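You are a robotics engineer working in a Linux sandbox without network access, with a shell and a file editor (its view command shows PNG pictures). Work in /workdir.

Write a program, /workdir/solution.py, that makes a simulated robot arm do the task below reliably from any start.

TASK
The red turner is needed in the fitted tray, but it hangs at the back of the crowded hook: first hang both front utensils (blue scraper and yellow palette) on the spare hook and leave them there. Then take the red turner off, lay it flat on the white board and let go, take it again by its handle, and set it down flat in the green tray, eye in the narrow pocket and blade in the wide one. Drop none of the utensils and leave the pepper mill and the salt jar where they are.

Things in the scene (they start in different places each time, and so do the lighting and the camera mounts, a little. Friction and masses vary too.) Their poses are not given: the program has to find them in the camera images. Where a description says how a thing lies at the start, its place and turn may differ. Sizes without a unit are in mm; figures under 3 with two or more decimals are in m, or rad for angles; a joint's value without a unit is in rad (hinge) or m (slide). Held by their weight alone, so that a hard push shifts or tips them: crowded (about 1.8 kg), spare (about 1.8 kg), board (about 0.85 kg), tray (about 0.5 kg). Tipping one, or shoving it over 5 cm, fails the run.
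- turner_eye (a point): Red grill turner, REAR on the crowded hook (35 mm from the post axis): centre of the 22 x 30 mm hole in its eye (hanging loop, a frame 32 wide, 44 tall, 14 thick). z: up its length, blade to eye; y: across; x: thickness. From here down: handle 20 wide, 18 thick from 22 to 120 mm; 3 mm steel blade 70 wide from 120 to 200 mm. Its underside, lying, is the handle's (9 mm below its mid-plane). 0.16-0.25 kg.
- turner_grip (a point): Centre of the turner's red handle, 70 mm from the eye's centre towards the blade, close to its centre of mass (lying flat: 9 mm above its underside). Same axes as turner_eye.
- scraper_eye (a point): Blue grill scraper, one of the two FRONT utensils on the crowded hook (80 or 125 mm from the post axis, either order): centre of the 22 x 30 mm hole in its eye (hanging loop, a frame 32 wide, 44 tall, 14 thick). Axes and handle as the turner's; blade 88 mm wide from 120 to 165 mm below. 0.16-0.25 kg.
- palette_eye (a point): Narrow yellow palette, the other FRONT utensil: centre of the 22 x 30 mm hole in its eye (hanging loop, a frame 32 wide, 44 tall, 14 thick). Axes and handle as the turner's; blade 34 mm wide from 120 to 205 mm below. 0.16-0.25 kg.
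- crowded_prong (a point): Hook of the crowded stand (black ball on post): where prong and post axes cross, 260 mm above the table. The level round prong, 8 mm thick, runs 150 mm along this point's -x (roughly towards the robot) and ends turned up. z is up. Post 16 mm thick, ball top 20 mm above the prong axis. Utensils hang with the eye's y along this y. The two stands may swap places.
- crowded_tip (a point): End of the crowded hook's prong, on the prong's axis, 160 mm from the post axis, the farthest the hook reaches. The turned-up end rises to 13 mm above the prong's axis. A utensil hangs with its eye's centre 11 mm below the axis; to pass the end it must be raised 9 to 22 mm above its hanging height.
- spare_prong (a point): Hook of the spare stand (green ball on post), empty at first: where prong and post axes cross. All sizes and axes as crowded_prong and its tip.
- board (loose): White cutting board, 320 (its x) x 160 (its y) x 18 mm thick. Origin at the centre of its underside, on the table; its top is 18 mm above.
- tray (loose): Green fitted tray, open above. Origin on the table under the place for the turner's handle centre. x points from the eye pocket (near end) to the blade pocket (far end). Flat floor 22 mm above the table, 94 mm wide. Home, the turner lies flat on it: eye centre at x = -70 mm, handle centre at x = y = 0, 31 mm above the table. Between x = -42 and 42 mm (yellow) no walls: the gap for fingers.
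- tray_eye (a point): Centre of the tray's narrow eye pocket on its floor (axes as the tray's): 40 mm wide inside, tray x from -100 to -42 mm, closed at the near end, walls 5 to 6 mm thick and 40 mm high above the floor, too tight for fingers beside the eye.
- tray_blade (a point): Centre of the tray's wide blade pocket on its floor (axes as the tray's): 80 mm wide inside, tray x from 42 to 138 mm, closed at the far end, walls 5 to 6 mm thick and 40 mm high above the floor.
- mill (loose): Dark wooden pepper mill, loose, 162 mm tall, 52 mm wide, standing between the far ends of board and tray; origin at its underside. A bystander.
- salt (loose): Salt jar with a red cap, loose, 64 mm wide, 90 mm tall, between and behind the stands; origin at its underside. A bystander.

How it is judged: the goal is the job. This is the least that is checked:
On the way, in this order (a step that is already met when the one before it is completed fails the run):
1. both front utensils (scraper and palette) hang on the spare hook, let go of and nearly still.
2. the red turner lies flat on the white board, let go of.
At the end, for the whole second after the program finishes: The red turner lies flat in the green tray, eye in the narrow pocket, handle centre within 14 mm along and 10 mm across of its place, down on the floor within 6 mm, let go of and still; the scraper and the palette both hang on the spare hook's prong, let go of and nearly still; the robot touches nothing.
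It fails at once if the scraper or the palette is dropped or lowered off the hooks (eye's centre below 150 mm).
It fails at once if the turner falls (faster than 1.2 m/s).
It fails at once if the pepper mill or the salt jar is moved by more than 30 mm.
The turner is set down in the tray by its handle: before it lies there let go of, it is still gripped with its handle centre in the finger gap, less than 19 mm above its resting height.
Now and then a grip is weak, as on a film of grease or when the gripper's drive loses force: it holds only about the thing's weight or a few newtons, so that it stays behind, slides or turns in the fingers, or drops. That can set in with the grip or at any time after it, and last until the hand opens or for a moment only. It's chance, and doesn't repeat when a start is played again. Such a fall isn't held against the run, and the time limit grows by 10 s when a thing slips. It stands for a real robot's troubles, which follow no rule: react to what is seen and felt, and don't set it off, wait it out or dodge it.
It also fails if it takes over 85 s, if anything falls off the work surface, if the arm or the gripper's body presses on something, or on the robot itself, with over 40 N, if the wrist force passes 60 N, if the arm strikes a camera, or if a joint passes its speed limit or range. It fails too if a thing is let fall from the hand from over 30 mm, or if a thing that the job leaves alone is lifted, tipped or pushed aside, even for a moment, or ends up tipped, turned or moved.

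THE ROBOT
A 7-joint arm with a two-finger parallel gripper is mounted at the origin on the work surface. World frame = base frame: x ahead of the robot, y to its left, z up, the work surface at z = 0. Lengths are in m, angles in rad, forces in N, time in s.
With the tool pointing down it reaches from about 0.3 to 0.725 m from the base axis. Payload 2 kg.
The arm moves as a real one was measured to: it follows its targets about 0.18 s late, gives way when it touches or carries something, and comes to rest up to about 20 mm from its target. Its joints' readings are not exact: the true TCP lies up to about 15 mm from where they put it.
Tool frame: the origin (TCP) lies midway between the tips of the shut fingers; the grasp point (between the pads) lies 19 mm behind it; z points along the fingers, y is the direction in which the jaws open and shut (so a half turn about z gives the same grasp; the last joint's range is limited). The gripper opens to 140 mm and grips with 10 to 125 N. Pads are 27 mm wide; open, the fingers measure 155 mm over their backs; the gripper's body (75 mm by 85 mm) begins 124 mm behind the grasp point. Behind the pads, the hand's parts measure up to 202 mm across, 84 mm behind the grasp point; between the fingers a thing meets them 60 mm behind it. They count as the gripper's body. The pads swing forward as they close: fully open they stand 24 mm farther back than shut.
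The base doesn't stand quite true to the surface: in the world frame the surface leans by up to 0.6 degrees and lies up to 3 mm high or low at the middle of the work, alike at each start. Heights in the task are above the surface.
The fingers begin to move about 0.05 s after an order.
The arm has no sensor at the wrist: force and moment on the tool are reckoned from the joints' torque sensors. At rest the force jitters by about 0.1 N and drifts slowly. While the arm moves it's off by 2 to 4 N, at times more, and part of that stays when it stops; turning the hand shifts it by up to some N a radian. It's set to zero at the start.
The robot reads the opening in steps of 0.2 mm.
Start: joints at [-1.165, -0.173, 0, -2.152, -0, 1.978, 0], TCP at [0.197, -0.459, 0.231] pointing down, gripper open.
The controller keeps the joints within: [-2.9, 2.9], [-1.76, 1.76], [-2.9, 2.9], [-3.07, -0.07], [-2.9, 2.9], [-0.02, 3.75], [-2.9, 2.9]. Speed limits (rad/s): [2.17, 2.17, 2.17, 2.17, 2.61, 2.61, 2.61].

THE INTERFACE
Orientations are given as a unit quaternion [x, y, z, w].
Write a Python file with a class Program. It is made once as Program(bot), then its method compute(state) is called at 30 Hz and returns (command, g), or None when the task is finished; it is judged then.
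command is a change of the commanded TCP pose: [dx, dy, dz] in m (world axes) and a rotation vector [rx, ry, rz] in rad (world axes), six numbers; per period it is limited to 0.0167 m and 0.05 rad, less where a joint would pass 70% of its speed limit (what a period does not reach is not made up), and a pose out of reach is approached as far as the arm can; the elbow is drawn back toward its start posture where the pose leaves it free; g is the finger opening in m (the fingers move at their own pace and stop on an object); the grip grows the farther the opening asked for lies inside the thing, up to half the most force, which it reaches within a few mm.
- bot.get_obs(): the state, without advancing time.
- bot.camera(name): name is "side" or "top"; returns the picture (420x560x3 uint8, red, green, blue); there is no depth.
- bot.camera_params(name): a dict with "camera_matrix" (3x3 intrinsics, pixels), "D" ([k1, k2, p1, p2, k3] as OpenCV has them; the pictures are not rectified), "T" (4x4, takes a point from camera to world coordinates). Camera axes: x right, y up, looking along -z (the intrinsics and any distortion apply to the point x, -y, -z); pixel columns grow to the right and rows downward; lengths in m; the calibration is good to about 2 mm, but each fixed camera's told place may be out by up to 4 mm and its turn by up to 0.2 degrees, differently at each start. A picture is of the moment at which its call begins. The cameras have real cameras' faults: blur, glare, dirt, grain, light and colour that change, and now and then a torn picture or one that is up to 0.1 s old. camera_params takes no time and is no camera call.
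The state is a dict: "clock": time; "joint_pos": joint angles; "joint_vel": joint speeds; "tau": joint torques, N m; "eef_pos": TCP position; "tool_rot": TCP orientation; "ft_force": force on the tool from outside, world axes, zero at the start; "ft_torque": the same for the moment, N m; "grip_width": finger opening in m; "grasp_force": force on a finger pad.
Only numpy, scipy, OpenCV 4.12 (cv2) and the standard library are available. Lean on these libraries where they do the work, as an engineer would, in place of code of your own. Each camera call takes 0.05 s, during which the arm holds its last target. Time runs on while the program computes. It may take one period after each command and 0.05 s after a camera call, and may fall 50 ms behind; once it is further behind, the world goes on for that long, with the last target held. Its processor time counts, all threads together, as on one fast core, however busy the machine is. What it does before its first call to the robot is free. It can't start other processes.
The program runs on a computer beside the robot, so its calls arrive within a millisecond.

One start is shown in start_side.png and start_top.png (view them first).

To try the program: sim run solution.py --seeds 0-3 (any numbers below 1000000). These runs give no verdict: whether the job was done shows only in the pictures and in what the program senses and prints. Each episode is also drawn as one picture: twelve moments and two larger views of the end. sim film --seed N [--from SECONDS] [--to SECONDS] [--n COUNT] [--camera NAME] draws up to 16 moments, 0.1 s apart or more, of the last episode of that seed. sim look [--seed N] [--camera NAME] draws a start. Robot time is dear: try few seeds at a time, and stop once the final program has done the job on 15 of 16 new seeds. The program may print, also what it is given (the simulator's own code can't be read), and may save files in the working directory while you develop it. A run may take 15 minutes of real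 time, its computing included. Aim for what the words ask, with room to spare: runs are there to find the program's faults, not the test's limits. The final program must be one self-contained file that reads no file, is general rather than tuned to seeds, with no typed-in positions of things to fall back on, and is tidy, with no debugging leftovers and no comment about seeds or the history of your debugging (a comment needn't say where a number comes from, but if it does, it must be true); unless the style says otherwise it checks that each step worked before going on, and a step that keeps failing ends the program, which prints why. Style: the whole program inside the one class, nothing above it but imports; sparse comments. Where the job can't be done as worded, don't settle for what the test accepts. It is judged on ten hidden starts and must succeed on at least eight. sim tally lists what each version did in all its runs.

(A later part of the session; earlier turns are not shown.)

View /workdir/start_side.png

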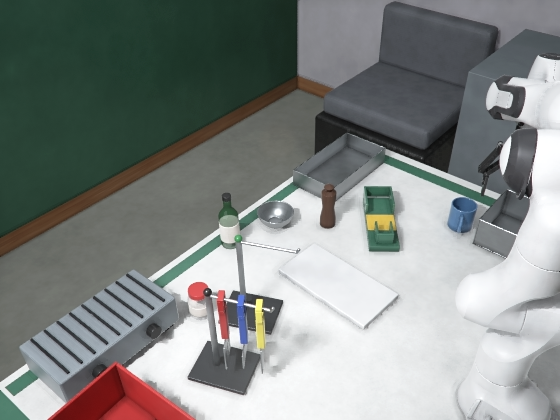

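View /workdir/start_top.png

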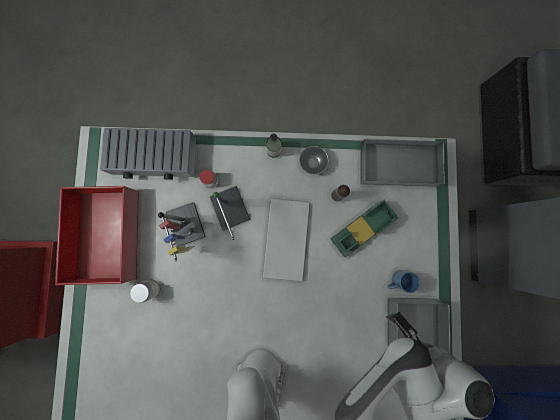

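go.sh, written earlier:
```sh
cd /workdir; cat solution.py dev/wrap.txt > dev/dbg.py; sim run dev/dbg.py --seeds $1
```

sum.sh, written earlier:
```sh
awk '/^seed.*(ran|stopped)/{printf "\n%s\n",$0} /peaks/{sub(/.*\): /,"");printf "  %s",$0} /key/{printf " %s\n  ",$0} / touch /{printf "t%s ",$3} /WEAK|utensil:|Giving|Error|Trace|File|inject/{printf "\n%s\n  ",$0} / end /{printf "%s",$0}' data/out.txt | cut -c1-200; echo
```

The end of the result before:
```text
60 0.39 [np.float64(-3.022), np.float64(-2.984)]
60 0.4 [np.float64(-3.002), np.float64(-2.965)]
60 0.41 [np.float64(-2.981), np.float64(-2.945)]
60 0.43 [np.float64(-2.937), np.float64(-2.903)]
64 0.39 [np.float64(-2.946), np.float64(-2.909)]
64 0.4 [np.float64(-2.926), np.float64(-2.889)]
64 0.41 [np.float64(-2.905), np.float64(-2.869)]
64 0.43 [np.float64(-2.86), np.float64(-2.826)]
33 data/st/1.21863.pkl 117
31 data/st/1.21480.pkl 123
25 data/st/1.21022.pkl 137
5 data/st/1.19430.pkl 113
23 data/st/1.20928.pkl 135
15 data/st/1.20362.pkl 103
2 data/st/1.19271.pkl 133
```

```bash
cd /workdir && cat solution.py
```

```bash
cd /workdir && cat dev/go.sh dev/sum.sh dev/wrap.txt; sim tally
```

```text
import itertools
from types import SimpleNamespace

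import cv2
import numpy as np
from scipy.spatial.transform import Rotation


class Program:
    """Clears the crowded hook and takes the red turner by way of the board to the tray.

    Everything is located by fitting outlines of simple solids to both cameras' pictures. The fingers and the
    held utensil are fitted the same way before each tight move, which cancels the arm's and the cameras' errors.
    The task is written as generators that yield once per control period.
    """

    class Failed(Exception):
        pass

    DT, LAG, CELL = 1 / 30, 0.22, 0.004
    HANG_Z, PASS_Z, CLEAR_X = 0.249, 0.2655, -0.205
    BOARD_Z, TRAY_Z, HALF_HANDLE = 0.018, 0.022, 0.009
    BLADES = {"red": (70, 200), "blue": (88, 165), "yellow": (34, 205)}
    LEAN = np.radians(30)
    WIDE, SAG = 0.06, 0.007
    LINKS = ((0, 0.333, 0), (0, 0, -1), (0, 0.316, 1), (0.0825, 0, 1), (-0.0825, 0.384, -1), (0, 0, 1), (0.088, 0, 1))
    JOINT_SPEED = np.array([2.17] * 4 + [2.61] * 3)
    JOINT_LEAD = np.array([0, 0.045, 0.035, 0.033, 0.01, 0.005, 0.015])
    JOINT_FRICTION = np.array([0.002, 0.008, 0, 0.008, 0.01, 0.007, 0.019])

    def __init__(self, bot):
        cv2.setNumThreads(1)
        self.bot, self.state = bot, bot.get_obs()
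        xs, ys = 0.2 + self.CELL * np.arange(161), self.CELL * np.arange(-160, 161)
        self.grid = np.stack(np.meshgrid(xs, ys, [0.0], indexing="ij"), -1)[:, :, 0]
        self.cams = [self.camera(name) for name in ("side", "top")]
        self.target = self.sent = self.reading()
        self.trail = [(self.state["clock"], self.target)]
        self.bias, self.miss, self.offset = np.zeros(6), np.zeros(6), np.zeros(6)
        self.offsets = {}
        self.opening, self.held, self.grasp, self.gripped = self.WIDE, None, None, 0.0
        self.squeeze, self.laid = 0.0, False
        self.hand = self.body(self.target)
        self.task = self.run()

    def compute(self, state):
        self.state = state
        try:
            if self.held and state["grip_width"] < self.gripped - 0.006:
                self.let_go()
                self.task.throw(self.Failed("the utensil has left the fingers"))
            else:
                next(self.task)
        except StopIteration:
            return None
        except self.Failed as why:
            print("Giving up:", why)
            return None
        return self.servo(), self.opening

    def require(self, condition, why):
        if not condition:
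            raise self.Failed(why)

    # ---- shapes and frames

    @staticmethod
    def pose(xyz=(0, 0, 0), axes="z", angles=0.0):
        T = np.eye(4)
        T[:3, :3] = Rotation.from_euler(axes, angles).as_matrix()
        T[:3, 3] = xyz
        return T

    @staticmethod
    def twist(x):
        T = np.eye(4)
        T[:3, :3] = cv2.Rodrigues(np.asarray(x[3:], float))[0]
        T[:3, 3] = x[:3]
        return T

    @staticmethod
    def apply(T, points):
        return np.asarray(points) @ T[:3, :3].T + T[:3, 3]

    @staticmethod
    def heading(v):
        return np.arctan2(v[1], v[0])

    @staticmethod
    def box(xs, ys, zs, colour, edges=True):
        """A convex part, in mm. One without edges only hides others."""
        return np.array(list(itertools.product(xs, ys, zs))) / 1000, colour, edges

    @staticmethod
    def lathe(profile, colour, edges=True):
        turn = np.linspace(0, 2 * np.pi, 16, endpoint=False)
        points = [(r * np.cos(a), r * np.sin(a), z) for r, z in profile for a in turn]
        return np.array(points) / 1000, colour, edges

    @staticmethod
    def body(T, parts=(), parent=None):
        return SimpleNamespace(T=T, parts=list(parts), parent=parent)

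    def world(self, body):
        return body.T if body.parent is None else self.world(body.parent) @ body.T

    def stand_parts(self, ball):
        arc = [(10 * np.cos(a), 270 + 10 * np.sin(a)) for a in np.linspace(-1.3, 1.3, 7)]
        return [self.box((-95, 55), (-60, 60), (0, 11), "dark"),
                self.lathe([(8, 12), (8, 262)], "dark"),
                self.lathe(arc, ball),
                self.box((-160, 0), (-4, 4), (256, 264), "steel", False)]

    def utensil_parts(self, colour):
        width, length = self.BLADES[colour]
        rounded = [self.box((-x, x), (-y, y), (-120, -22), colour)[0] for x, y in ((9, 7.5), (6.5, 10))]
        return [*[self.box((-7, 7), (11 * s, 16 * s), (-22, 22), colour) for s in (-1, 1)],
                *[self.box((-7, 7), (-16, 16), (15 * s, 22 * s), colour) for s in (-1, 1)],
                (np.vstack(rounded), colour, True),
                self.box((-1.5, 1.5), (-width / 2, width / 2), (-length, -120), "steel", False)]

    def tray_parts(self):
        return [self.box((-117, -42), (-47, 47), (0, 22), "green"),
                self.box((42, 136), (-47, 47), (0, 22), "green"),
                self.box((-42, 42), (-47, 47), (21, 22), "yellow"),
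                self.box((-42, 42), (-47, 47), (0, 22), "green", False),
                self.box((-106, -100), (-25, 25), (22, 62), "green"),
                self.box((138, 144), (-45, 45), (22, 62), "green"),
                *[self.box((-100, -42), (20 * s, 25 * s), (22, 62), "green") for s in (-1, 1)],
                *[self.box((42, 138), (40 * s, 45 * s), (22, 62), "green") for s in (-1, 1)]]

    def hand_parts(self, edges=True):
        opening = self.state["grip_width"]
        y, z = 500 * opening, -1000 * self.pad_setback(opening)
        parts = [self.lathe([(45, -143), (45, -240)], "dark", False),
                 self.lathe([(70, -240), (70, -430)], "dark", False)]
        for s in (-1, 1):
            parts += [self.box((-13.5, 13.5), (s * y, s * (y + 7.5)), (z - 34, z), "dark", edges),
                      self.box((-14, 14), (s * y, s * (y + 16)), (z - 70, z - 30), "dark", False),
                      self.box((-19, 19), (s * 5, s * (y + 45)), (-150, z - 55), "dark", False)]
        return parts

    @staticmethod
    def pad_setback(opening):
        return 0.1 * (1 - np.sqrt(1 - (5 * opening - 0.049) ** 2))

    # ---- pictures

    def camera(self, name):
        told = self.bot.camera_params(name)
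        cam = self.body(np.array(told["T"], float))
        cam.name, cam.K, cam.D = name, np.array(told["camera_matrix"], float), np.array(told["D"], float)
        cam.told, cam.table = cam.T, self.project(cam, self.grid[10:120:5, 60:260:5])[None]
        return cam

    def project(self, cam, points, slopes=False):
        to_cv = np.diag([1.0, -1, -1]) @ cam.T[:3, :3].T
        local = (np.reshape(points, (-1, 3)) - cam.T[:3, 3]) @ to_cv.T
        uv, jac = cv2.projectPoints(local, np.zeros(3), np.zeros(3), cam.K, cam.D)
        uv = uv.reshape(-1, 2)
        return (uv, jac[:, 3:6].reshape(-1, 2, 3) @ to_cv) if slopes else uv

    @staticmethod
    def sample(image, uv):
        return cv2.remap(image, uv.astype(np.float32), None, cv2.INTER_LINEAR, borderMode=cv2.BORDER_REPLICATE)

    @staticmethod
    def tint(rgb, colour):
        r, g, b = rgb[..., 0], rgb[..., 1], rgb[..., 2]
        if colour == "red":
            return r - np.maximum(g, b)
        if colour == "blue":
            return 1.6 * (b - np.maximum(r, g))
        if colour == "yellow":
            return np.minimum(r, g) - b
        if colour == "green":
            return 2 * (g - np.maximum(r, b)) + 0.2 * (1 - (r + g + b) / 3)
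        if colour == "green or yellow":
            return np.clip(np.maximum(2 * (g - np.maximum(r, b)), np.minimum(r, g) - b), 0, 0.2)
        return 1 - np.maximum(np.maximum(r, g), b)

    def snap(self, count=1):
        for cam in self.cams:
            shots = [self.bot.camera(cam.name) for _ in range(count)]
            if count == 3:
                a, b, c = shots
                shots = [np.maximum(np.minimum(a, b), np.minimum(np.maximum(a, b), c))]
            image = shots[0].astype(np.float32)
            white = np.percentile(self.sample(image, cam.table).reshape(-1, 3), 65, axis=0)
            cam.image = image / np.maximum(white, 1).astype(np.float32)

    def plan_view(self, cam, z):
        """The picture as a map of the level plane at height z."""
        nx, ny = self.grid.shape[:2]
        knots = self.grid[::8, ::8] + [0, 0, z]
        uv = self.project(cam, knots).reshape(*knots.shape[:2], 2).astype(np.float32)
        cells = np.dstack(np.meshgrid(np.arange(ny) / 8, np.arange(nx) / 8))
        return self.sample(cam.image, self.sample(uv, cells))

    def find_rectangles(self, size, z, colour, count=1):
        """The best level rectangles of this size within reach, x pointing away from the robot."""
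        views = [self.plan_view(cam, z) for cam in self.cams]
        faint = colour == "white"
        cap, slopes = 0.012 if faint else 0.05, []
        for view in views:
            tint = cv2.GaussianBlur(self.tint(view, colour), (0, 0), 0.8 if faint else 1.6)
            usable = cv2.dilate(tint, np.ones((7, 7))) < 0.55 if faint else True
            slopes.append([cv2.Sobel(tint, -1, dx, 1 - dx, scale=1 / 8) * usable for dx in (0, 1)])
        radius = np.linalg.norm(self.grid, axis=2)
        allowed = (radius > 0.25) & (radius < 0.76)
        if faint:
            for other in (self.crowded, self.spare, self.tray):
                allowed &= np.linalg.norm(self.grid - other.T[:3, 3], axis=2) > 0.15
            allowed &= cv2.blur(np.minimum(*[self.tint(v, colour) for v in views]), (25, 25)) < 0.3
        best, best_yaw = np.zeros(radius.shape), np.zeros(radius.shape)
        pad, (nx, ny) = 48, radius.shape
        for yaw in np.radians(np.arange(-90, 90, 3)):
            axes = np.array([[np.cos(yaw), np.sin(yaw)], [-np.sin(yaw), np.cos(yaw)]], np.float32)
            sides = []
            for k in (0, 1):
                across = [np.pad(np.clip(axes[k, 0] * gx + axes[k, 1] * gy, -cap, cap), pad) for gx, gy in slopes]
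                for s in (-1, 1):
                    along = np.linspace(-0.45, 0.45, 12) * size[1 - k]
                    spots = np.rint((s * size[k] / 2 * axes[k] + np.outer(along, axes[1 - k])) / self.CELL)
                    edges = [sum(a[i:i + nx, j:j + ny] for i, j in spots.astype(int) + pad) for a in across]
                    edge = sum(np.abs(e) if faint else np.maximum(-s * e, 0) for e in edges)
                    sides.append(np.sqrt(edge / (24 * cap)))
            score = sum(sides) / 4 * allowed
            best_yaw[score > best] = yaw
            best = np.maximum(best, score)
        found = []
        for _ in range(count):
            at = np.unravel_index(best.argmax(), best.shape)
            centre, yaw = self.grid[at], best_yaw[at]
            self.require(best[at] > 0.35, f"no {colour} rectangle of the expected size in sight")
            found.append(self.pose(centre, "z", yaw + np.pi * (np.cos(yaw - self.heading(centre)) < 0)))
            best[np.linalg.norm(self.grid - centre, axis=2) < 0.12] = 0
        return found

    def outline(self, cam, bodies, others=()):
        """Points on the visible outlines of the bodies' parts, with their outward normals in the picture."""
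        hulls, rows = [], []
        for n, body in enumerate([*bodies, *others]):
            T = self.world(body)
            for corners, colour, edges in body.parts:
                points = self.apply(T, corners)
                uv = self.project(cam, points)
                ring = cv2.convexHull(uv.astype(np.float32), returnPoints=False).ravel()
                step = uv[np.roll(ring, -1)] - uv[ring]
                length = np.linalg.norm(step, axis=1) + 1e-9
                normal = np.c_[step[:, 1], -step[:, 0]] / length[:, None]
                hulls.append((normal, np.sum(normal * uv[ring], 1), colour,
                              np.linalg.norm(points.mean(0) - cam.T[:3, 3])))
                if edges and n < len(bodies):
                    ends = np.cumsum(length)
                    along = np.arange(0.5, ends[-1], 1.5)
                    k = np.searchsorted(ends, along)
                    share = (1 - (ends[k] - along) / length[k])[:, None]
                    spots = points[ring][k] * (1 - share) + points[np.roll(ring, -1)][k] * share
                    rows.append(np.c_[spots, normal[k], np.tile([n, len(hulls) - 1], (len(k), 1))])
        rows = np.vstack(rows)
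        points, normal, part = rows[:, :3], rows[:, 3:5], rows[:, 6].astype(int)
        uv, slope = self.project(cam, points, True)
        colour, depth = np.array([h[2] for h in hulls])[part], np.array([h[3] for h in hulls])[part]
        keep = np.all((uv > 4) & (uv < np.array(cam.image.shape[1::-1]) - 5), axis=1)
        for k, (normals, offsets, its_colour, its_depth) in enumerate(hulls):
            covered = ((uv + normal) @ normals.T - offsets).max(1) < 0.6
            keep &= ~(covered & (part != k) & ((colour == its_colour) | (its_depth < depth)))
        return SimpleNamespace(points=points[keep], normal=normal[keep], uv=uv[keep], slope=slope[keep],
                               colour=colour[keep], owner=rows[keep, 5].astype(int))

    def match(self, cam, line, reach):
        """How far, in pixels along its normal, each outline point lies from its edge, and how clear that edge is."""
        steps = np.arange(-reach - 2.5, reach + 2.51, 0.5)
        rgb = self.sample(cam.image, line.uv[:, None] + steps[:, None] * line.normal[:, None])
        tint, rows = np.zeros(rgb.shape[:2]), np.arange(len(rgb))[:, None]
        for colour in set(line.colour):
            tint[line.colour == colour] = self.tint(rgb[line.colour == colour], colour)
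        at = np.arange(5, len(steps) - 5)
        drop = tint[:, at - 2] - tint[:, at + 2]
        peak = at[(drop * np.exp(-0.5 * (steps[at] / reach) ** 2)).argmax(1)][:, None]
        clear = np.clip((tint[rows, peak - 3] - tint[rows, peak + 3])[:, 0] / 0.12 - 0.25, 0, 1)
        # Colour is smeared, so against the light table the brightness places the edge.
        level = np.where(rgb[rows, peak + 3].min(2) > 0.65, -rgb.min(2), tint)
        window = peak + np.arange(-3, 4)
        fall = np.maximum(level[rows, window - 1] - level[rows, window + 1], 0) ** 3 + 1e-12
        return np.sum(fall * steps[window], 1) / fall.sum(1), clear

    def fit(self, free, others=(), reaches=(4, 3, 2, 2)):
        """Moves bodies and cameras onto the edges in the pictures. free: (body, spread in mm and degrees of
        its own axes). Returns per body and camera the share of its outline that was found."""
        bodies = [b for b, _ in free]
        spread = np.concatenate([s * np.repeat([0.001, np.pi / 180], 3) for _, s in free])
        starts, x = [b.T for b in bodies], np.zeros(len(spread) + 2 * len(bodies))
        for reach in reaches:
            rows, gaps, clear, owners = [], [], [], []
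            for c, cam in enumerate(self.cams):
                line = self.outline(cam, bodies, others)
                if not len(line.uv):
                    continue
                gap, weight = self.match(cam, line, reach)
< truncated lines 302-650 >
... abs(y) < 0.11:
                    T[:3, 3] -= max(0, x - self.CLEAR_X) * stand.T[:3, 0]
            path.append(T)
        return path + [pose]

    def at_hook(self, stand):
        x, y, z = self.apply(np.linalg.inv(stand.T), self.true_pose()[:3, 3])
        return -0.23 < x < 0 and abs(y) < 0.03 and z > 0.2

    def lower_onto(self, stand, x):
        height = yield from self.touch_down(self.carrying(self.on_hook(stand, x)), 0.005, 3.5)
        self.require(height is not None and abs(height) < 0.008, "the hook does not bear the utensil")
        yield from self.release(stand)

    def unhook(self, utensil):
        stand = utensil.parent

        def at_eye():
            return self.on_hook(stand, utensil.T[0, 3]) @ self.eye_grasp(utensil.colour == "red")

        def at(x):
            return self.carrying(self.on_hook(stand, x, self.PASS_Z))

        if "crowded" not in self.offsets:
            yield from self.go(self.before(stand), within=0.006)
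            self.look(utensil, (24, 24))
        self.offset = self.offsets.get("crowded", self.offset)
        yield from self.go(*self.crossing(self.before(stand)), at_eye(), speed=(0.3, 0.3, 0.25, 0.15))
        for _ in range(3):
            yield from self.line_up(at_eye, utensil, 0.003)
            self.offsets["crowded"], x = self.offset, utensil.T[0, 3]
            yield from self.grip(utensil, 0.032)
            yield from self.go(at(x), at(-0.13), speed=(0.06, 0.12), within=0.003)
            self.look(utensil)
            if self.firmly_held():
                yield from self.move(at(-0.137), at(self.CLEAR_X), speed=(0.04, 0.09))
                return
            yield from self.lower_onto(stand, self.apply(np.linalg.inv(stand.T), self.world(utensil)[:3, 3])[0])
            yield from self.go(at_eye(), speed=0.08)
        raise self.Failed("the utensil keeps slipping")

    def hang(self, utensil, x):
        stand = self.spare

        def at(x):
            return self.carrying(self.on_hook(stand, x, self.PASS_Z))

        self.offset = self.offsets.get("spare", self.offset)
        yield from self.go(*self.crossing(at(self.CLEAR_X)), at(-0.195), within=0.003)
        yield from self.line_up(lambda: at(-0.195), utensil, 0.004, (0, 0) if "spare" in self.offsets else (9, 9))
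        self.offsets["spare"] = self.offset
        yield from self.move(at(-0.185), at(-0.14), at(x), speed=(0.04, 0.08, 0.12))
        yield from self.lower_onto(stand, x)
        yield from self.move(self.before(stand), speed=0.2)
        self.snap()
        self.require(self.find_on_hook(utensil, stand), "the utensil is not seen on the spare hook")

    # ---- the board and the tray

    def lying(self, xyz, heading, tilt=0.0):
        """Pose of a utensil with its eye at xyz and its blade towards heading, tilted blade down."""
        return self.pose(xyz, "ZY", (heading + np.pi, np.pi / 2 - tilt))

    def board_place(self, tilt=0.0):
        """Aslant on the board, where the arm can bring a flat-lying hand. Tilted, it pivots on its blade's end."""
        heading = self.heading(self.board[:3, 0])
        heading += np.clip(np.radians(27) - heading, np.radians(18), np.radians(32))
        along = np.array([np.cos(heading), np.sin(heading), 0])
        end = self.apply(self.board, (0, -0.008 - 0.05 * tilt, self.BOARD_Z + self.HALF_HANDLE)) + 0.11 * along
        return self.lying(end + 0.2 * (np.sin(tilt) * np.array([0, 0, 1]) - np.cos(tilt) * along), heading, tilt)

    def tray_place(self):
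        return self.tray.T @ self.lying((-0.07, 0, self.TRAY_Z + self.HALF_HANDLE), 0)

    def on_board(self, utensil):
        ends = self.apply(np.linalg.inv(self.board) @ utensil.T, [(0, 0, 0), (0, 0, -0.12)])
        return np.all(np.abs(ends - [0, 0, self.BOARD_Z + self.HALF_HANDLE]) < [0.15, 0.07, 0.006])

    def swing(self):
        """Tool poses that turn a utensil, held by its eye, from upright to flat with its blade low over the board."""
        over = self.tool(self.apply(self.board, (-0.09, -0.03, 0.27)), np.radians(-30), -self.LEAN / 2)
        return [over] + [self.raised(self.board_place(np.radians(tilt)) @ self.grasp, height)
                         for tilt, height in ((55, 0.045), (30, 0.035), (1, 0.025))]

    def put_on_board(self, utensil, **view):
        """Sets the held utensil down from just above its place. If it has turned, the board turns it back."""
        self.look(utensil, **view)
        place = self.board_place(np.radians(1))
        pose, turned = self.carrying(place), self.slip()[1] > 0.1
        if turned:
            pose[:3, :3] = (place @ self.grasp)[:3, :3]
        height = yield from self.touch_down(pose, force=12 if turned else 4.5)
        self.require(height is not None and abs(height) < 0.012, "the utensil did not come down on the board")
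        yield from self.release()
        utensil.T = self.lying((*utensil.T[:2, 3], place[2, 3] - 0.0035), self.heading(-utensil.T[:3, 2]))

    def lay_down(self, utensil):
        yield from self.go(*self.swing()[0 if self.true_pose()[2, 3] > 0.15 else -1:], within=0.004)
        yield from self.put_on_board(utensil, reach=(12, 12))

    def raise_by_eye(self, utensil):
        """Takes a utensil from its place on the board by the eye and brings it upright."""
        def at_eye(height):
            return self.raised(utensil.T @ self.eye_grasp(True), height)

        yield from self.go(self.raised(self.true_pose(), 0.06), at_eye(0.08), at_eye(0.03), within=0.004)
        self.look(utensil, (12, 12))
        height = yield from self.touch_down(at_eye(0.003))
        self.require(height is not None and abs(height) < 0.01, "the fingers did not reach down beside the eye")
        self.offset[2] -= height
        yield from self.go(at_eye(0.005), speed=0.05)
        yield from self.grip(utensil, 0.032)
        yield from self.move(*self.swing()[::-1])
        yield from self.move(self.carrying(self.on_hook(self.near, self.CLEAR_X, self.PASS_Z)))

    def handle_grasp(self, utensil, lean, flip, height):
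        """Tool pose with the open fingertips this high above the utensil's underside."""
        along = -utensil.T[:3, 2]
        spot = self.apply(utensil.T, (0, 0, -0.07))
        spot[2] += height - self.HALF_HANDLE + 0.0135 * abs(np.sin(lean)) - self.pad_setback(self.WIDE) * np.cos(lean)
        return self.tool(spot, self.heading(along), lean - np.arcsin(along[2])) @ self.pose(angles=np.pi * flip)

    def clearance(self, pose):
        """Room between the hand's axis and the hooks with what hangs on them."""
        hook = [(x, 0, 0.26) for x in np.linspace(-0.16, 0, 9)] + [(0, 0, z) for z in np.linspace(0, 0.28, 9)]
        spots = [self.apply(stand.T, hook) for stand in (self.crowded, self.spare)]
        spots += [self.apply(self.world(u), list(itertools.product([0], (-0.03, 0.03), np.linspace(-0.2, 0, 6))))
                  for u in self.utensils.values() if u.parent and u is not self.held]
        local = self.apply(np.linalg.inv(pose), np.vstack(spots))
        return np.min(np.linalg.norm(local[:, :2], axis=1) - np.interp(-local[:, 2], (0, 0.1, 0.25), (0.035, 0.06, 0.06)))

    def take_by_handle(self, utensil):
        """Picks a lying utensil up, leaning the hand clear of the hooks. Says whether the grasp suits the tray."""
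        along, spot = -utensil.T[:3, 2], self.apply(utensil.T, (0, 0, -0.07))
        flip = np.cos(self.heading(along) - self.heading(spot)) < -0.7
        lean = max(np.radians([0, -15, 15, -30, 30]),
                   key=lambda a: min(0.03, self.clearance(self.handle_grasp(utensil, a, flip, 0))))

        def at(height):
            return self.handle_grasp(utensil, lean, flip, height)

        self.require(self.clearance(at(0)) > 0, "the utensil lies too close to the hooks")
        here, path = self.true_pose(), [at(0.02) @ self.pose((0, 0, -0.05)), at(0.02)]
        if here[2, 3] > 0.2:
            path.insert(0, self.pulled_in(path[0], 0.4, 0.15))
        yield from self.go(self.raised(here, 0.06 * (here[2, 3] < 0.2)), *path, within=0.005)
        height = yield from self.touch_down(at(0), 0.008)
        flat = height is not None and height > -0.006
        if flat:
            self.require(height < 0.012, "the fingers did not reach down beside the handle")
            self.offset[2] -= height
        yield from self.go(at(0.006), speed=0.05)
        yield from self.line_up(lambda: at(0.006), utensil, 0.006, (12, 0), depth=0.5 if flat else 1.5)
        yield from self.grip(utensil, 0.02)
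        return lean == 0 and not flip

    def pulled_in(self, T, radius, height):
        T = T.copy()
        T[:2, 3] *= min(1, radius / np.linalg.norm(T[:2, 3]))
        T[2, 3] = height
        return T

    def carry_to_board(self, utensil):
        """Brings a utensil held by its handle to its place on the board, by way of the free ground near the robot."""
        here, above = self.true_pose(), self.raised(self.board_place() @ self.grasp, 0.025)
        way, path = self.difference(above, here), []
        if np.linalg.norm(way[:2]) > 0.05 or np.linalg.norm(way[3:]) > 0.3:
            lifted = self.raised(here, 0.025 if self.clearance(here) < 0.1 else max(0, 0.11 - here[2, 3]))
            path = [lifted, self.pulled_in(lifted, 0.4, lifted[2, 3]), self.pulled_in(lifted, 0.4, 0.11),
                    self.pulled_in(above, 0.4, 0.11), self.raised(above, 0.02)]
        yield from self.go(*path, above, within=0.004)
        yield from self.put_on_board(utensil, reach=(12, 0), depth=0.5)

    def set_in_tray(self, turner):
        def at(height):
            return self.raised(self.carrying(self.tray_place()), height)

        here = self.true_pose()
        path = [self.raised(here, 0.06)]
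        if np.linalg.norm(here[:2, 3] - self.tray.T[:2, 3]) > 0.1:
            yield from self.go(self.raised(here, 0.025), speed=0.1, within=0.004)
            self.look(turner, depth=0.5)
            self.require(self.firmly_held(), "the turner is slipping in the fingers")
            # Pulled in, the blade passes short of the pepper mill.
            radial = self.tool(here[:3, 3], self.heading(here[:3, 3]))
            path = [self.pulled_in(radial, 0.48, 0.11), self.pulled_in(at(0), 0.5, 0.11)]
        yield from self.go(*path, at(0.075), at(0.058), within=0.003)
        for _ in range(2):
            self.look(turner, (12, 0), 0.3, end_on=True)
            seat = turner.T
            self.search_in_hand(0, 84)
            self.require(self.slip()[1] < 0.22, "the turner has turned in the fingers")
            turner.T = seat
            yield from self.go(at(0.052), speed=0.03, within=0.0015)
            self.look(turner, depth=0.3, end_on=True)
            if np.linalg.norm(self.difference(at(0.052), self.hand.T)[:2]) > 0.002:
                yield from self.go(at(0.05), speed=0.03, within=0.0015)
            height = yield from self.touch_down(at(0), 0.008, speed=0.032)
            if height is not None and height < 0.012:
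                yield from self.release(opening=0.045)
                return
            yield from self.go(at(0.058), speed=0.1)
        raise self.Failed("the turner does not go down into the tray")

    # ---- the job

    def stand_back(self):
        here = self.true_pose()
        lifted = self.raised(here, 0.1 * (here[2, 3] < 0.15))
        yield from self.go(lifted, self.tool((0.3, -0.18, 0.3), np.radians(-30)), within=0.01)
        self.snap(3)

    def recover(self, utensil):
        """After a failed step: backs a held utensil off or sets it on the board, or looks for a lost one."""
        self.halt()
        stand = next((s for s in (self.crowded, self.spare) if self.at_hook(s)), None)
        if self.held:
            if abs(self.grasp[2, 3]) > 0.045:
                yield from self.carry_to_board(utensil)
                return
            if stand:
                x = self.apply(np.linalg.inv(stand.T) @ self.true_pose(), utensil.T[:3, 3])[0]
                yield from self.move(*[self.carrying(self.on_hook(stand, x, self.PASS_Z)) for x in (x, self.CLEAR_X)], speed=0.06)
            return
        self.opening = self.WIDE
        yield from self.wait(0.3)
        if stand:
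            yield from self.go(self.before(stand), speed=0.15, within=0.005)
            self.snap(3)
            if self.find_on_hook(utensil, stand):
                return
        yield from self.stand_back()
        if not any(self.find_on_hook(utensil, s) for s in (self.crowded, self.spare)):
            self.find_lying(utensil)

    def persist(self, utensil, step, *args):
        for attempt in range(5):
            try:
                if attempt:
                    yield from self.recover(utensil)
                return (yield from step(utensil, *args))
            except self.Failed as why:
                print(f"{utensil.colour} utensil: {why}")
        raise self.Failed(f"the {utensil.colour} utensil could not be put in its place")

    def rehang(self, utensil, x):
        if utensil.parent is None:
            yield from self.take_by_handle(utensil)
            yield from self.carry_to_board(utensil)
            yield from self.raise_by_eye(utensil)
        elif utensil.parent is self.crowded:
            yield from self.unhook(utensil)
        if self.held:
            yield from self.hang(utensil, x)

    def stow(self, turner):
        if turner.parent is self.crowded:
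            yield from self.unhook(turner)
        if self.held:
            yield from self.lay_down(turner)
        self.laid = self.laid or self.on_board(turner)
        if not ((yield from self.take_by_handle(turner)) and self.laid):
            yield from self.carry_to_board(turner)
            self.laid = True
            self.require((yield from self.take_by_handle(turner)), "no room to take the turner squarely")
        yield from self.set_in_tray(turner)
        yield from self.go(self.raised(self.true_pose(), 0.08), self.pulled_in(self.true_pose(), 0.55, 0.16), within=0.01)
        self.snap(3)
        self.hand.T, self.hand.parts = self.true_pose(), self.hand_parts()
        turner.T = self.tray_place()
        seen = self.fit([(turner, (0.5, 5, 5, 2, 0.5, 0.5))], self.scenery(turner))
        along, across, _ = self.apply(np.linalg.inv(self.tray.T) @ turner.T, (0, 0, -0.07))
        self.require(seen.max() > 0.4 and abs(along) < 0.01 and abs(across) < 0.007, "the turner is not seen in its place")

    def run(self):
        for tries_left in (3, 2, 1, 0):
            try:
                self.survey()
                break
            except self.Failed:
                if not tries_left:
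                    raise
                yield from self.wait(0.5)
        yield from self.move(self.before(self.crowded) @ self.pose((0, 0.02, -0.03)), speed=0.42)
        for colour, x in zip(self.order, (-0.07, -0.118)):
            yield from self.persist(self.utensils[colour], self.rehang, x)
        yield from self.persist(self.utensils["red"], self.stow)
```

```text
cd /workdir; cat solution.py dev/wrap.txt > dev/dbg.py; [ -n "$2" ] && echo "INJECT=$2" >> dev/dbg.py; sim run dev/dbg.py --seeds $1
awk '/^seed.*(ran|stopped)/{printf "\n%s\n",$0} /peaks/{sub(/.*\): /,"");printf "  %s",$0} /key/{printf " %s\n  ",$0} / touch /{printf "t%s ",$3} /WEAK|utensil:|Giving|Error|Trace|File|inject/{printf "\n%s\n  ",$0} / end /{printf "%s",$0}' data/out.txt | cut -c1-200; echo

import pickle, sys, os
np.set_printoptions(precision=1, suppress=True, linewidth=200)
Base = Program
class Program(Base):
    def __init__(s, bot):
        s.log=[]; s.looks=[]; s.raw={}
        class B:
            get_obs=staticmethod(bot.get_obs); camera_params=staticmethod(bot.camera_params)
            def camera(_,n):
                s.raw[n]=bot.camera(n); return s.raw[n]
        super().__init__(B())
        s.key='%.4f'%s.cams[0].T[2,3]; print('key',s.key)
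    def where(s):
        g=s.task;n=[]
        while g is not None and hasattr(g,'gi_code'): n.append(g.gi_code.co_name); g=g.gi_yieldfrom
        return '/'.join(n[1:])
    def fit(s,free,others=(),*a,**k):
        seen=super().fit(free,others,*a,**k)
        f=sys._getframe(1);n=[]
        while f and len(n)<4: n.append(f.f_code.co_name); f=f.f_back
        b=[x for x,_ in free]
        s.looks.append(dict(t=s.state['clock'],name='<'.join(n[1:3]),raw=dict(s.raw),uv=[s.outline(c,b,others).uv for c in s.cams] if DRAW else None,at=[s.project(c,s.world(b[-1] if b[-1].parts else b[0])[:3,3])[0] for c in s.cams],
            cams=[c.T for c in s.cams],bodies=[s.world(x) for x in b],st=s.state))
        m=''
        if b[0] is s.hand:
            d=s.difference(s.hand.T,s.reading()); m=f'off {d[:3]*1e3} {np.degrees(d[3:])}'
        for u in b:
            if len(u.parts)==6 and u.parts[-1][1]=="steel" and len(b)<3:
                T=np.linalg.inv(u.T) if u.parent is s.hand else u.T
                m+=f' {u.parts[0][1]} {T[:3,3]*1e3} {Rotation.from_matrix(T[:3,:3]).as_euler("ZYX",degrees=True) if abs(T[2,0])<.95 else np.degrees(np.arcsin(np.clip(T[2,[1,2]],-1,1)))}'
        print(f"{s.state['clock']:5.1f} #{len(s.looks)-1} {'<'.join(n[:3])} {np.round(seen*100).astype(int).ravel()} {m}")
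        return seen
    def touch_down(s,*a,**k):
        h=yield from super().touch_down(*a,**k); print(f"{s.state['clock']:5.1f} touch {h and round(h*1e3,1)}"); return h
    def compute(s,st):
        try: r=super().compute(st)
        except Exception:
            s.save(); raise
        if INJECT and r is not None:
            s.n=getattr(s,'n',0)
            if s.n or INJECT[0] in s.where(): s.n+=1
            if INJECT[1]*30<=s.n<INJECT[1]*30+6: r=(r[0],s.gripped+.004); print('inject',round(st['clock'],2))
        s.log.append((st,s.target,s.bias.copy(),s.miss,s.where(),s.held is not None,s.sent))
        if s.held is not None and (st['grasp_force']<50)!=getattr(s,'weak',False): s.weak=not getattr(s,'weak',False); print(f"{st['clock']:5.1f} WEAK {s.weak} {st['grasp_force']:.0f} {s.where()}")
        if r is None: print('end',st['clock'],s.apply(np.linalg.inv(s.tray.T)@s.world(s.utensils['red']),(0,0,-.07))*1e3); s.save()
        elif len(s.log)%100==0: s.save(False)
        return r
    def save(s,full=True):
        if full or len(s.log)>2000: pickle.dump(dict(log=s.log,looks=s.looks,cp={n:s.bot.camera_params(n) for n in('side','top')}),open(f'/workdir/data/r{s.key}.pkl','wb'))
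DRAW=True
INJECT=None
version 1, dev/probe0.py: 12 runs, on seeds 0-11; peak wrist force 0 N, highest fall 0 mm, largest shift of a thing to be left alone 0 mm
version 2, dev/probe1.py: 1 runs, on seeds 0; peak wrist force 4 N, highest fall 0 mm, largest shift of a thing to be left alone 0 mm
version 3, dev/dbg.py: 1 runs, on seeds 0; peak wrist force 6 N, highest fall 0 mm, largest shift of a thing to be left alone 0 mm
version 4, dev/dbg.py: 2 runs, on seeds 0-1; peak wrist force 8 N, highest fall 0 mm, largest shift of a thing to be left alone 242 mm
version 5, dev/dbg.py: 3 runs, on seeds 1-3; peak wrist force 10 N, highest fall 1 mm, largest shift of a thing to be left alone 0 mm
version 6, dev/dbg.py: 8 runs, on seeds 4-11; peak wrist force 10 N, highest fall 1 mm, largest shift of a thing to be left alone 0 mm
version 7, dev/dbg.py: 1 runs, on seeds 7; peak wrist force 9 N, highest fall 0 mm, largest shift of a thing to be left alone 0 mm
version 8, dev/dbg.py: 1 runs, on seeds 12; peak wrist force 12 N, highest fall 160 mm, largest shift of a thing to be left alone 0 mm
version 9, dev/dbg.py: 8 runs, on seeds 12-19; peak wrist force 9 N, highest fall 1 mm, largest shift of a thing to be left alone 0 mm
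version 10, dev/probe0.py: 48 runs, on seeds 100-147; peak wrist force 0 N, highest fall 0 mm, largest shift of a thing to be left alone 0 mm
The program as it stands hasn't run.
```

```bash
cd /workdir && sed -n 300,652p solution.py
```

```bash
cd /workdir && bash dev/go.sh 103,113,117,123 > data/out.txt 2>&1; bash dev/sum.sh
```

```text
                    continue
                gap, weight = self.match(cam, line, reach)
                pull = np.einsum("ni,nij->nj", line.normal, line.slope)
                blocks = []
                for body in bodies:
                    T = self.world(body)
                    sign = np.array([b is body or b.parent is body for b in bodies])[line.owner] - 1.0 * (body is cam)
                    blocks += [sign[:, None] * v @ T[:3, :3] for v in (pull, np.cross(line.points - T[:3, 3], pull))]
                # Glare and blur shrink a thing's outline all round; that is fitted too.
                shrink = 0.4 * np.eye(2 * len(bodies))[2 * line.owner + c]
                rows.append(np.c_[np.hstack(blocks) * spread, shrink])
                gaps.append(gap)
                clear.append(weight)
                owners.append(2 * line.owner + c)
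            if not rows:
                return np.zeros((len(bodies), 2))
            A, gap, clear, owner = np.vstack(rows), *map(np.concatenate, (gaps, clear, owners))
            gap, left = gap + A @ x, gap
            for scale in np.geomspace(reach, 0.3 * reach, 5):
                weight = 4 * clear / (1 + (left / scale) ** 2)
                x = np.linalg.solve(A.T * weight @ A + np.eye(len(x)), A.T * weight @ gap)
                left = gap - A @ x
            for body, start, move in zip(bodies, starts, (x[:len(spread)] * spread).reshape(-1, 6)):
                body.T = start @ self.twist(move)
        found = np.bincount(owner, clear * (np.abs(left) < 1), 2 * len(bodies))
        return (found / (np.bincount(owner, minlength=2 * len(bodies)) + 3)).reshape(-1, 2)

    def search(self, body, moves, others=(), pivot=(0, 0, 0)):
        """Gives the body the one of these moves (twists in its own axes) that shows it best, small ones preferred."""
        T, score = self.world(body), -0.01 * np.linalg.norm(moves / (np.abs(moves).max(0) + 1e-9), axis=1)
        carried = [b for b in others if b.parent is body]
        others = [b for b in others if b.parent is not body]
        turns = Rotation.from_rotvec(moves[:, 3:]).as_matrix() - np.eye(3)
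        moves = np.c_[moves[:, :3] - turns @ pivot, moves[:, 3:]]
        motion = np.concatenate([turns, moves[:, :3, None]], 2).reshape(-1, 12).astype(np.float32)
        for cam in self.cams:
            line = self.outline(cam, [body, *carried], others)
            for colour in set(line.colour):
                use = np.flatnonzero(line.colour == colour)
                use = use[::1 + len(use) // 50]
                local = np.c_[self.apply(np.linalg.inv(T), line.points[use]), np.ones(len(use))]
                basis = np.einsum("nui,nj->ijnu", line.slope[use] @ T[:3, :3], local).reshape(12, -1)
                uv = (motion @ basis.astype(np.float32)).reshape(len(moves), -1, 2) + line.uv[use].astype(np.float32)
                tint, out = self.tint(cam.image, colour), line.normal[use].astype(np.float32)
                contrast = self.sample(tint, uv - out) - self.sample(tint, uv + 1.5 * out)
                score += np.clip(contrast, -0.1, 0.25).mean(1) * min(1, len(use) / 15)
        body.T = body.T @ self.twist(moves[score.argmax()])

    @staticmethod
    def moves(*limits_and_steps):
        """All twists on a grid; per axis (limit, step) in mm or degrees, or None."""
        axes = [np.arange(-a[0], a[0] + 1e-6, a[1]) if a else [0.0] for a in limits_and_steps]
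        return np.stack(np.meshgrid(*axes), -1).reshape(-1, 6) * np.repeat([0.001, np.pi / 180], 3)

    # ---- looking

    def survey(self):
        """Finds the stands, the utensils, the tray and the board, and brings the two cameras into agreement."""
        for cam in self.cams:
            cam.T = cam.told
        self.snap(3)
        stands = [self.body(T @ self.pose((0.02, 0, 0)), self.stand_parts("dark"))
                  for T in self.find_rectangles((0.15, 0.12), 0.01, "dark", 2)]
        T, = self.find_rectangles((0.26, 0.094), self.TRAY_Z, "green or yellow")
        self.tray = self.body(T @ self.pose((-0.013, 0, 0)), self.tray_parts())
        free = [(b, (20, 20, 0, 0, 0, 5)) for b in (*stands, self.tray)]
        free += [(cam, (6, 6, 6, 0.25, 0.25, 0.25)) for cam in self.cams]
        self.fit(free, reaches=(6, 4))

        def shown(stand, distance, colour):
            spots = self.apply(stand.T, [(-distance, 0, z) for z in np.linspace(0.15, 0.265, 12)])
            return sum(self.tint(self.sample(c.image, self.project(c, spots)[None]), colour).mean() for c in self.cams)

        def filled(layout):
            stand, order = layout
            return sum(shown(stand, d, c) for d, c in zip(places, order))

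        places = (0.125, 0.08, 0.035)
        orders = (("blue", "yellow", "red"), ("yellow", "blue", "red"))
        self.crowded, self.order = max(itertools.product(stands, orders), key=filled)
        self.spare = stands[stands[0] is self.crowded]
        self.spare.parts = self.stand_parts("green")
        self.utensils = {c: self.body(self.pose((-d, 0, self.HANG_Z)), self.utensil_parts(c), self.crowded)
                         for c, d in zip(self.order, places)}
        for colour, utensil in self.utensils.items():
            utensil.colour = colour
        seen = self.fit(free + [(u, (2, 2, 0.2, 1, 1, 3)) for u in self.utensils.values()])
        self.require(seen[:3].mean(1).min() > 0.35, "the stands and the tray were not all recognised")
        self.board, = self.find_rectangles((0.32, 0.16), self.BOARD_Z, "white")
        self.near = min(stands, key=lambda s: np.linalg.norm(s.T[:3, 3] - self.board[:3, 3]))

    def scenery(self, *without):
        things = (self.crowded, self.spare, self.tray, self.hand, *self.utensils.values())
        return [b for b in things if not any(b is w for w in without)]

    def true_pose(self):
        return self.shifted(self.reading(), self.offset)

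    def attach(self, body, parent):
        T = self.world(body)
        body.parent, body.T = parent, T if parent is None else np.linalg.inv(self.world(parent)) @ T

    def look(self, thing, reach=(0, 0), depth=3, end_on=False):
        """Measures where the fingers really are, and the utensil in or near them. reach: how far to search for
        the fingers, across and along them; depth: how unsure their height is (mm). Seen end on over the tray,
        the dark fingers don't stand out, and the held utensil is taken to sit as it did."""
        self.hand.parts = self.hand_parts(not end_on)
        reading, start, held = self.reading(), thing.T, thing is self.held
        if held:
            spread = (0.1,) * 6 if end_on else (1.5, 0.1, 1.5, 0.1, 2, 0.1)
        else:
            spread = (2, 2, 0.2, 1, 1, 2) if thing.parent else (0.2, 3, 3, 3, 0.2, 0.2)
        across, along = (reach[0], 3), (reach[1], 3)
        for attempt in range(3):
            self.snap(1 if attempt == 0 else 3)
            self.hand.T, thing.T = self.shifted(reading, self.offset * [1, 1, 1, 0, 0, 0]), start
            if any(reach):
                self.search(self.hand, self.moves(across, across, along, None, None, None), self.scenery(self.hand))
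            if held and attempt:
                self.search_in_hand(24, 84)
            if held and not end_on:
                self.search_in_hand(12, 12)
            if not thing.parent:
                self.search(thing, self.moves(None, (12, 3), (12, 3), (9, 3), None, None), self.scenery(thing), (0, 0, -0.07))
            free = [(self.hand, (3, 3, depth, 0.4, 0.4, 0.4)), (thing, spread)]
            seen = self.fit(free, self.scenery(self.hand, thing), (3, 2, 2))
            if (seen[1, 0] > 0.5 or attempt and seen[1].max() > 0.45) and (held or seen[0].max() > 0.45):
                self.offset = self.difference(self.hand.T, reading)
                return
        thing.T = start
        raise self.Failed("the fingers or the utensil could not be made out")

    def search_in_hand(self, slide, turn):
        step = 2 + slide // 24
        moves = self.moves((slide / 2, step), None, (slide, step), None, (turn, 2 + turn // 40), None)
        self.search(self.held, moves, self.scenery(self.held), np.linalg.inv(self.held.T)[:3, 3])

    def slip(self):
        """How far the held utensil was last seen to have slid and turned since it was gripped."""
        change = self.difference(np.linalg.inv(self.held.T), self.grasp)
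        return np.linalg.norm(change[:3]), np.linalg.norm(change[3:])

    def firmly_held(self):
        slide, turn = self.slip()
        return slide < 0.005 and turn < 0.1 and self.state["grasp_force"] > 0.85 * self.squeeze

    def find_on_hook(self, utensil, stand):
        """Looks for the utensil along the prong and says whether it hangs there."""
        trial = self.body(self.pose((-0.088, 0, self.HANG_Z)), utensil.parts, stand)
        self.hand.T, self.hand.parts = self.true_pose(), self.hand_parts()
        others = self.scenery(utensil)
        self.search(trial, self.moves((70, 2), None, None, None, (12, 3), None), others)
        if self.fit([(trial, (3, 2, 0.5, 2, 3, 3))], others, (3, 2)).max() < 0.45:
            return False
        utensil.T, utensil.parent = trial.T, stand
        return True

    def find_lying(self, utensil):
        T, = self.find_rectangles((0.142, 0.024), 0.025, utensil.colour)
        self.hand.T, self.hand.parts = self.true_pose(), self.hand_parts()
        others, trials = self.scenery(utensil), []
        for heading in self.heading(T[:3, 0]) + np.array([0, np.pi]):
            trial = self.body(self.lying(self.raised(T, 0.03)[:3, 3], heading) @ self.pose((0, 0, 0.049)), utensil.parts)
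            self.search(trial, self.moves((48, 4), (30, 3), (30, 3), None, None, None), others)
            self.search(trial, self.moves((8, 4), (6, 3), (6, 3), (9, 3), (24, 4), None), others, (0, 0, -0.049))
            seen = self.fit([(trial, (10, 10, 10, 5, 5, 3))], others).mean()
            spots = self.apply(trial.T, [(0, 0, -0.098), (0, 0, 0)])
            top = self.cams[1]
            handle, hole = self.tint(self.sample(top.image, self.project(top, spots)[None]), utensil.colour)[0]
            trials.append((seen + handle - hole, seen, trial.T))
        _, seen, T = max(trials, key=lambda t: t[0])
        self.require(seen > 0.35, f"the {utensil.colour} utensil is nowhere to be seen")
        utensil.T, utensil.parent = T, None

    # ---- moving

    def reading(self):
        T = self.pose(self.state["eef_pos"])
        T[:3, :3] = Rotation.from_quat(self.state["tool_rot"]).as_matrix()
        return T

    @staticmethod
    def difference(A, B):
        return np.r_[A[:3, 3] - B[:3, 3], Rotation.from_matrix(A[:3, :3] @ B[:3, :3].T).as_rotvec()]

    def shifted(self, T, by):
        S = self.twist(by)
        S[:3, :3], S[:3, 3] = S[:3, :3] @ T[:3, :3], S[:3, 3] + T[:3, 3]
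        return S

    def jacobian(self):
        T, columns = np.eye(4), []
        for (a, d, quarter), q in zip(self.LINKS, self.state["joint_pos"]):
            T = T @ self.twist([a, 0, 0, quarter * np.pi / 2, 0, 0]) @ self.twist([0, 0, d, 0, 0, q])
            columns.append(np.r_[np.cross(T[:3, 2], self.state["eef_pos"] - T[:3, 3]), T[:3, 2]])
        return np.array(columns).T

    def servo(self):
        """Outer PID loop on the pose due by now, with the joints' friction and uneven lags fed forward."""
        now = self.state["clock"]
        velocity = self.difference(self.target, self.trail[-1][1]) / self.DT
        self.trail.append((now, self.target))
        while self.trail[1][0] <= now - self.LAG:
            self.trail.pop(0)
        (t0, older), (t1, newer) = self.trail[:2]
        due = self.shifted(older, self.difference(newer, older) * np.clip((now - self.LAG - t0) / (t1 - t0 + 1e-9), 0, 1))
        miss, cap = self.difference(due, self.reading()), np.repeat([1.0, 4.0], 3)
        rate, self.miss = np.clip(miss - self.miss, -0.002 * cap, 0.002 * cap) / self.DT, miss
        self.bias += 1.5 * self.DT * np.clip(miss, -0.006 * cap, 0.006 * cap)
        J = self.jacobian()
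        inverse = np.linalg.pinv(J, 0.01)
        ahead = self.JOINT_LEAD * (inverse @ velocity)
        ahead += self.JOINT_FRICTION * np.tanh(inverse @ (velocity + 2.5 * miss) / 0.04)
        push = self.bias + 0.8 * np.clip(miss, -0.012 * cap, 0.012 * cap) + 0.07 * rate + J @ ahead
        push[2] += self.SAG * (self.held is not None)
        step = self.difference(self.shifted(self.target, push), self.sent)
        step /= max(1, np.linalg.norm(step[:3]) / 0.0165, np.linalg.norm(step[3:]) / 0.049,
                    np.max(np.abs(inverse @ step) / (0.62 * self.JOINT_SPEED * self.DT)))
        self.sent = self.shifted(self.sent, step)
        return step

    def coordinates(self, T):
        """Position, heading, pitch and roll of a tool pose; the heading wraps where the last joint can't go."""
        heading, pitch, roll = Rotation.from_matrix(T[:3, :3] * [1, -1, -1]).as_euler("ZYX")
        low = self.heading(T[:3, 3]) - np.pi
        return np.r_[T[:3, 3], low + (heading - low) % (2 * np.pi), pitch, roll]

    def tool(self, xyz, heading, pitch=0.0, roll=0.0):
        return self.pose(xyz, "ZYX", (heading, pitch, roll + np.pi))

    def move(self, *poses, speed=0.3, until=None):
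        """Glides through true tool poses, rounding the corners. Returns whether `until` stopped it."""
        knots = np.array([self.coordinates(T) for T in (self.target, *(self.shifted(T, -self.offset) for T in poses))])
        legs = np.diff(knots, axis=0)
        length, turn = np.linalg.norm(legs[:, :3], axis=1), np.linalg.norm(legs[:, 3:] * [1, 1.6, 1.6], axis=1)
        ends = np.r_[0, np.cumsum(np.maximum(length / speed, turn / 1.3) + 1e-3)]
        times = np.arange(0, ends[-1] + self.DT, self.DT)
        window = np.hanning(int(np.clip(4 + 12 * np.sqrt(ends[-1] * np.min(speed) / 0.1), 6, 18)))[1:-1]
        path = np.array([np.interp(times, ends, k) for k in knots.T])
        rates = [np.convolve(np.diff(p), window / window.sum()) for p in path]
        for x in knots[0] + np.cumsum(rates, axis=1).T:
            self.target = self.tool(x[:3], *x[3:])
            yield
            if until and until():
                return True
        return False

    def wait(self, seconds):
        for _ in range(round(seconds / self.DT)):
            yield

    def settle(self, within, timeout=1.0):
        calm, last = 0, self.state["eef_pos"]
        for _ in range(round(timeout / self.DT)):
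            yield
            miss = self.difference(self.target, self.reading())
            still = np.linalg.norm(self.state["eef_pos"] - last) < 0.0003
            calm = (calm + 1) * (still and np.linalg.norm(miss[:3]) < within and np.linalg.norm(miss[3:]) < 8 * within)
            last = self.state["eef_pos"]
            if calm >= 3:
                return

    def go(self, *poses, speed=0.3, within=0.002):
        yield from self.move(*poses, speed=speed)
        yield from self.settle(within)

    def carrying(self, T):
        """The tool pose that puts the held utensil at T."""
        return T @ np.linalg.inv(self.held.T)

    @staticmethod
    def raised(T, height):
        T = T.copy()
        T[2, 3] += height
        return T

    def halt(self):
        self.target, self.miss = self.reading(), np.zeros(6)
        self.trail = [(self.state["clock"], self.target)]

    def touch_down(self, pose, margin=0.006, force=4.5, speed=0.06):
        """Lowers the tool towards pose until it bears on something. Returns how far above pose that was, or None."""
        forces = []

        def touched():
            forces.append(self.state["ft_force"][2])
            return len(forces) > 5 and np.mean(forces[-2:]) - np.percentile(forces[-30:], 35) > force

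        path = self.raised(pose, margin), self.raised(pose, -margin - 0.014)
        if not (yield from self.move(*path, speed=(speed, 0.022), until=touched)):
            return None
        self.halt()
        return self.true_pose()[2, 3] - pose[2, 3]

    def grip(self, utensil, width):
        self.opening = 0.0
        for _ in range(30):
            before = self.state["grip_width"]
            yield
            if before < width + 0.01 and abs(self.state["grip_width"] - before) < 0.0001:
                break
        yield from self.wait(0.1)
        self.gripped, self.squeeze = self.state["grip_width"], max(self.squeeze, self.state["grasp_force"])
        self.require(abs(self.gripped - width) < 0.004, "the fingers did not close on the utensil")
        self.hand.T = self.true_pose()
        self.attach(utensil, self.hand)
        # The pads centre the utensil and square it up.
        axis = utensil.T[:3, 1]
        square = Rotation.align_vectors([0, np.sign(axis[1]), 0], axis)[0]
        utensil.T[:3, :3], utensil.T[1, 3] = square.as_matrix() @ utensil.T[:3, :3], 0
        self.held, self.grasp = utensil, np.linalg.inv(utensil.T)

    def let_go(self, onto=None, opening=WIDE):
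        self.hand.T = self.true_pose()
        self.attach(self.held, onto)
        self.held, self.opening = None, opening

    def release(self, onto=None, opening=WIDE):
        self.let_go(onto, opening)
        yield from self.wait(0.3)

    def line_up(self, pose, thing, within, reach=(0, 0), **view):
        """Looks and corrects until the tool is at pose(), which may depend on what was seen."""
        for _ in range(4):
            self.look(thing, reach, **view)
            miss, reach = self.difference(pose(), self.hand.T), (0, 0)
            if np.linalg.norm(miss[:3]) < within and np.linalg.norm(miss[3:]) < 0.04:
                return
            yield from self.go(pose(), speed=0.08, within=within / 2)
        raise self.Failed("the hand would not line up")

    # ---- the hooks

    def on_hook(self, stand, x, z=HANG_Z):
        return stand.T @ self.pose((x, 0, z))

    def eye_grasp(self, shallow):
        """Tool pose in the utensil's frame. A shallow grasp lets the utensil lie flat while it is held."""
        return self.tool((0.0 if shallow else 0.006, 0, -0.017), 0, -self.LEAN)

    def before(self, stand):
        return self.on_hook(stand, self.CLEAR_X) @ self.eye_grasp(False)

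    def crossing(self, pose):
        """Tool poses from here to pose that keep in front of both hooks' tips."""
        here, path = self.true_pose(), []
        for share in (0.25, 0.75):
            T = self.shifted(here, share * self.difference(pose, here))
            for stand in (self.crowded, self.spare):
                x, y, _ = self.apply(np.linalg.inv(stand.T), T[:3, 3])
                if abs(y) < 0.11:
                    T[:3, 3] -= max(0, x - self.CLEAR_X) * stand.T[:3, 0]
            path.append(T)
```

```text

seed 103: ran (62.28 s, 0.54 s of it while the program computed)
  {'wrist_N': 6.29, 'joint_speed': 0.7}     key 1.2053
  t-1.3 
     17.8 WEAK True 49 persist/rehang/unhook/go/move
  t-1.0 
     21.5 WEAK False 62 persist/rehang/unhook/go/move
  t0.1 t-2.4 t2.4 t1.3     end 60.5917 [ 0.1  1.  30.7]
seed 113: ran (61.4 s, 0.57 s of it while the program computed)
  {'wrist_N': 5.35, 'joint_speed': 0.68}     key 1.1943
  t-0.1 t0.7 t1.0 t3.3 t1.0     end 59.7333 [-0.7  0.8 30.9]
seed 117: ran (62.07 s, 0.57 s of it while the program computed)
  {'wrist_N': 8.53, 'joint_speed': 0.69}     key 1.2186
  t0.4 t1.3 t-4.4 t1.4 t2.4     end 60.3583 [ 2.1  0.  30.7]
seed 123: ran (63.45 s, 0.55 s of it while the program computed)
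  {'wrist_N': 6.16, 'joint_speed': 0.68}     key 1.2148
  
    blue utensil: the fingers or the utensil could not be made out
  t1.3 t0.7 t-1.9 t2.4 t0.8     end 61.775 [ 2.   1.3 30.4]
```

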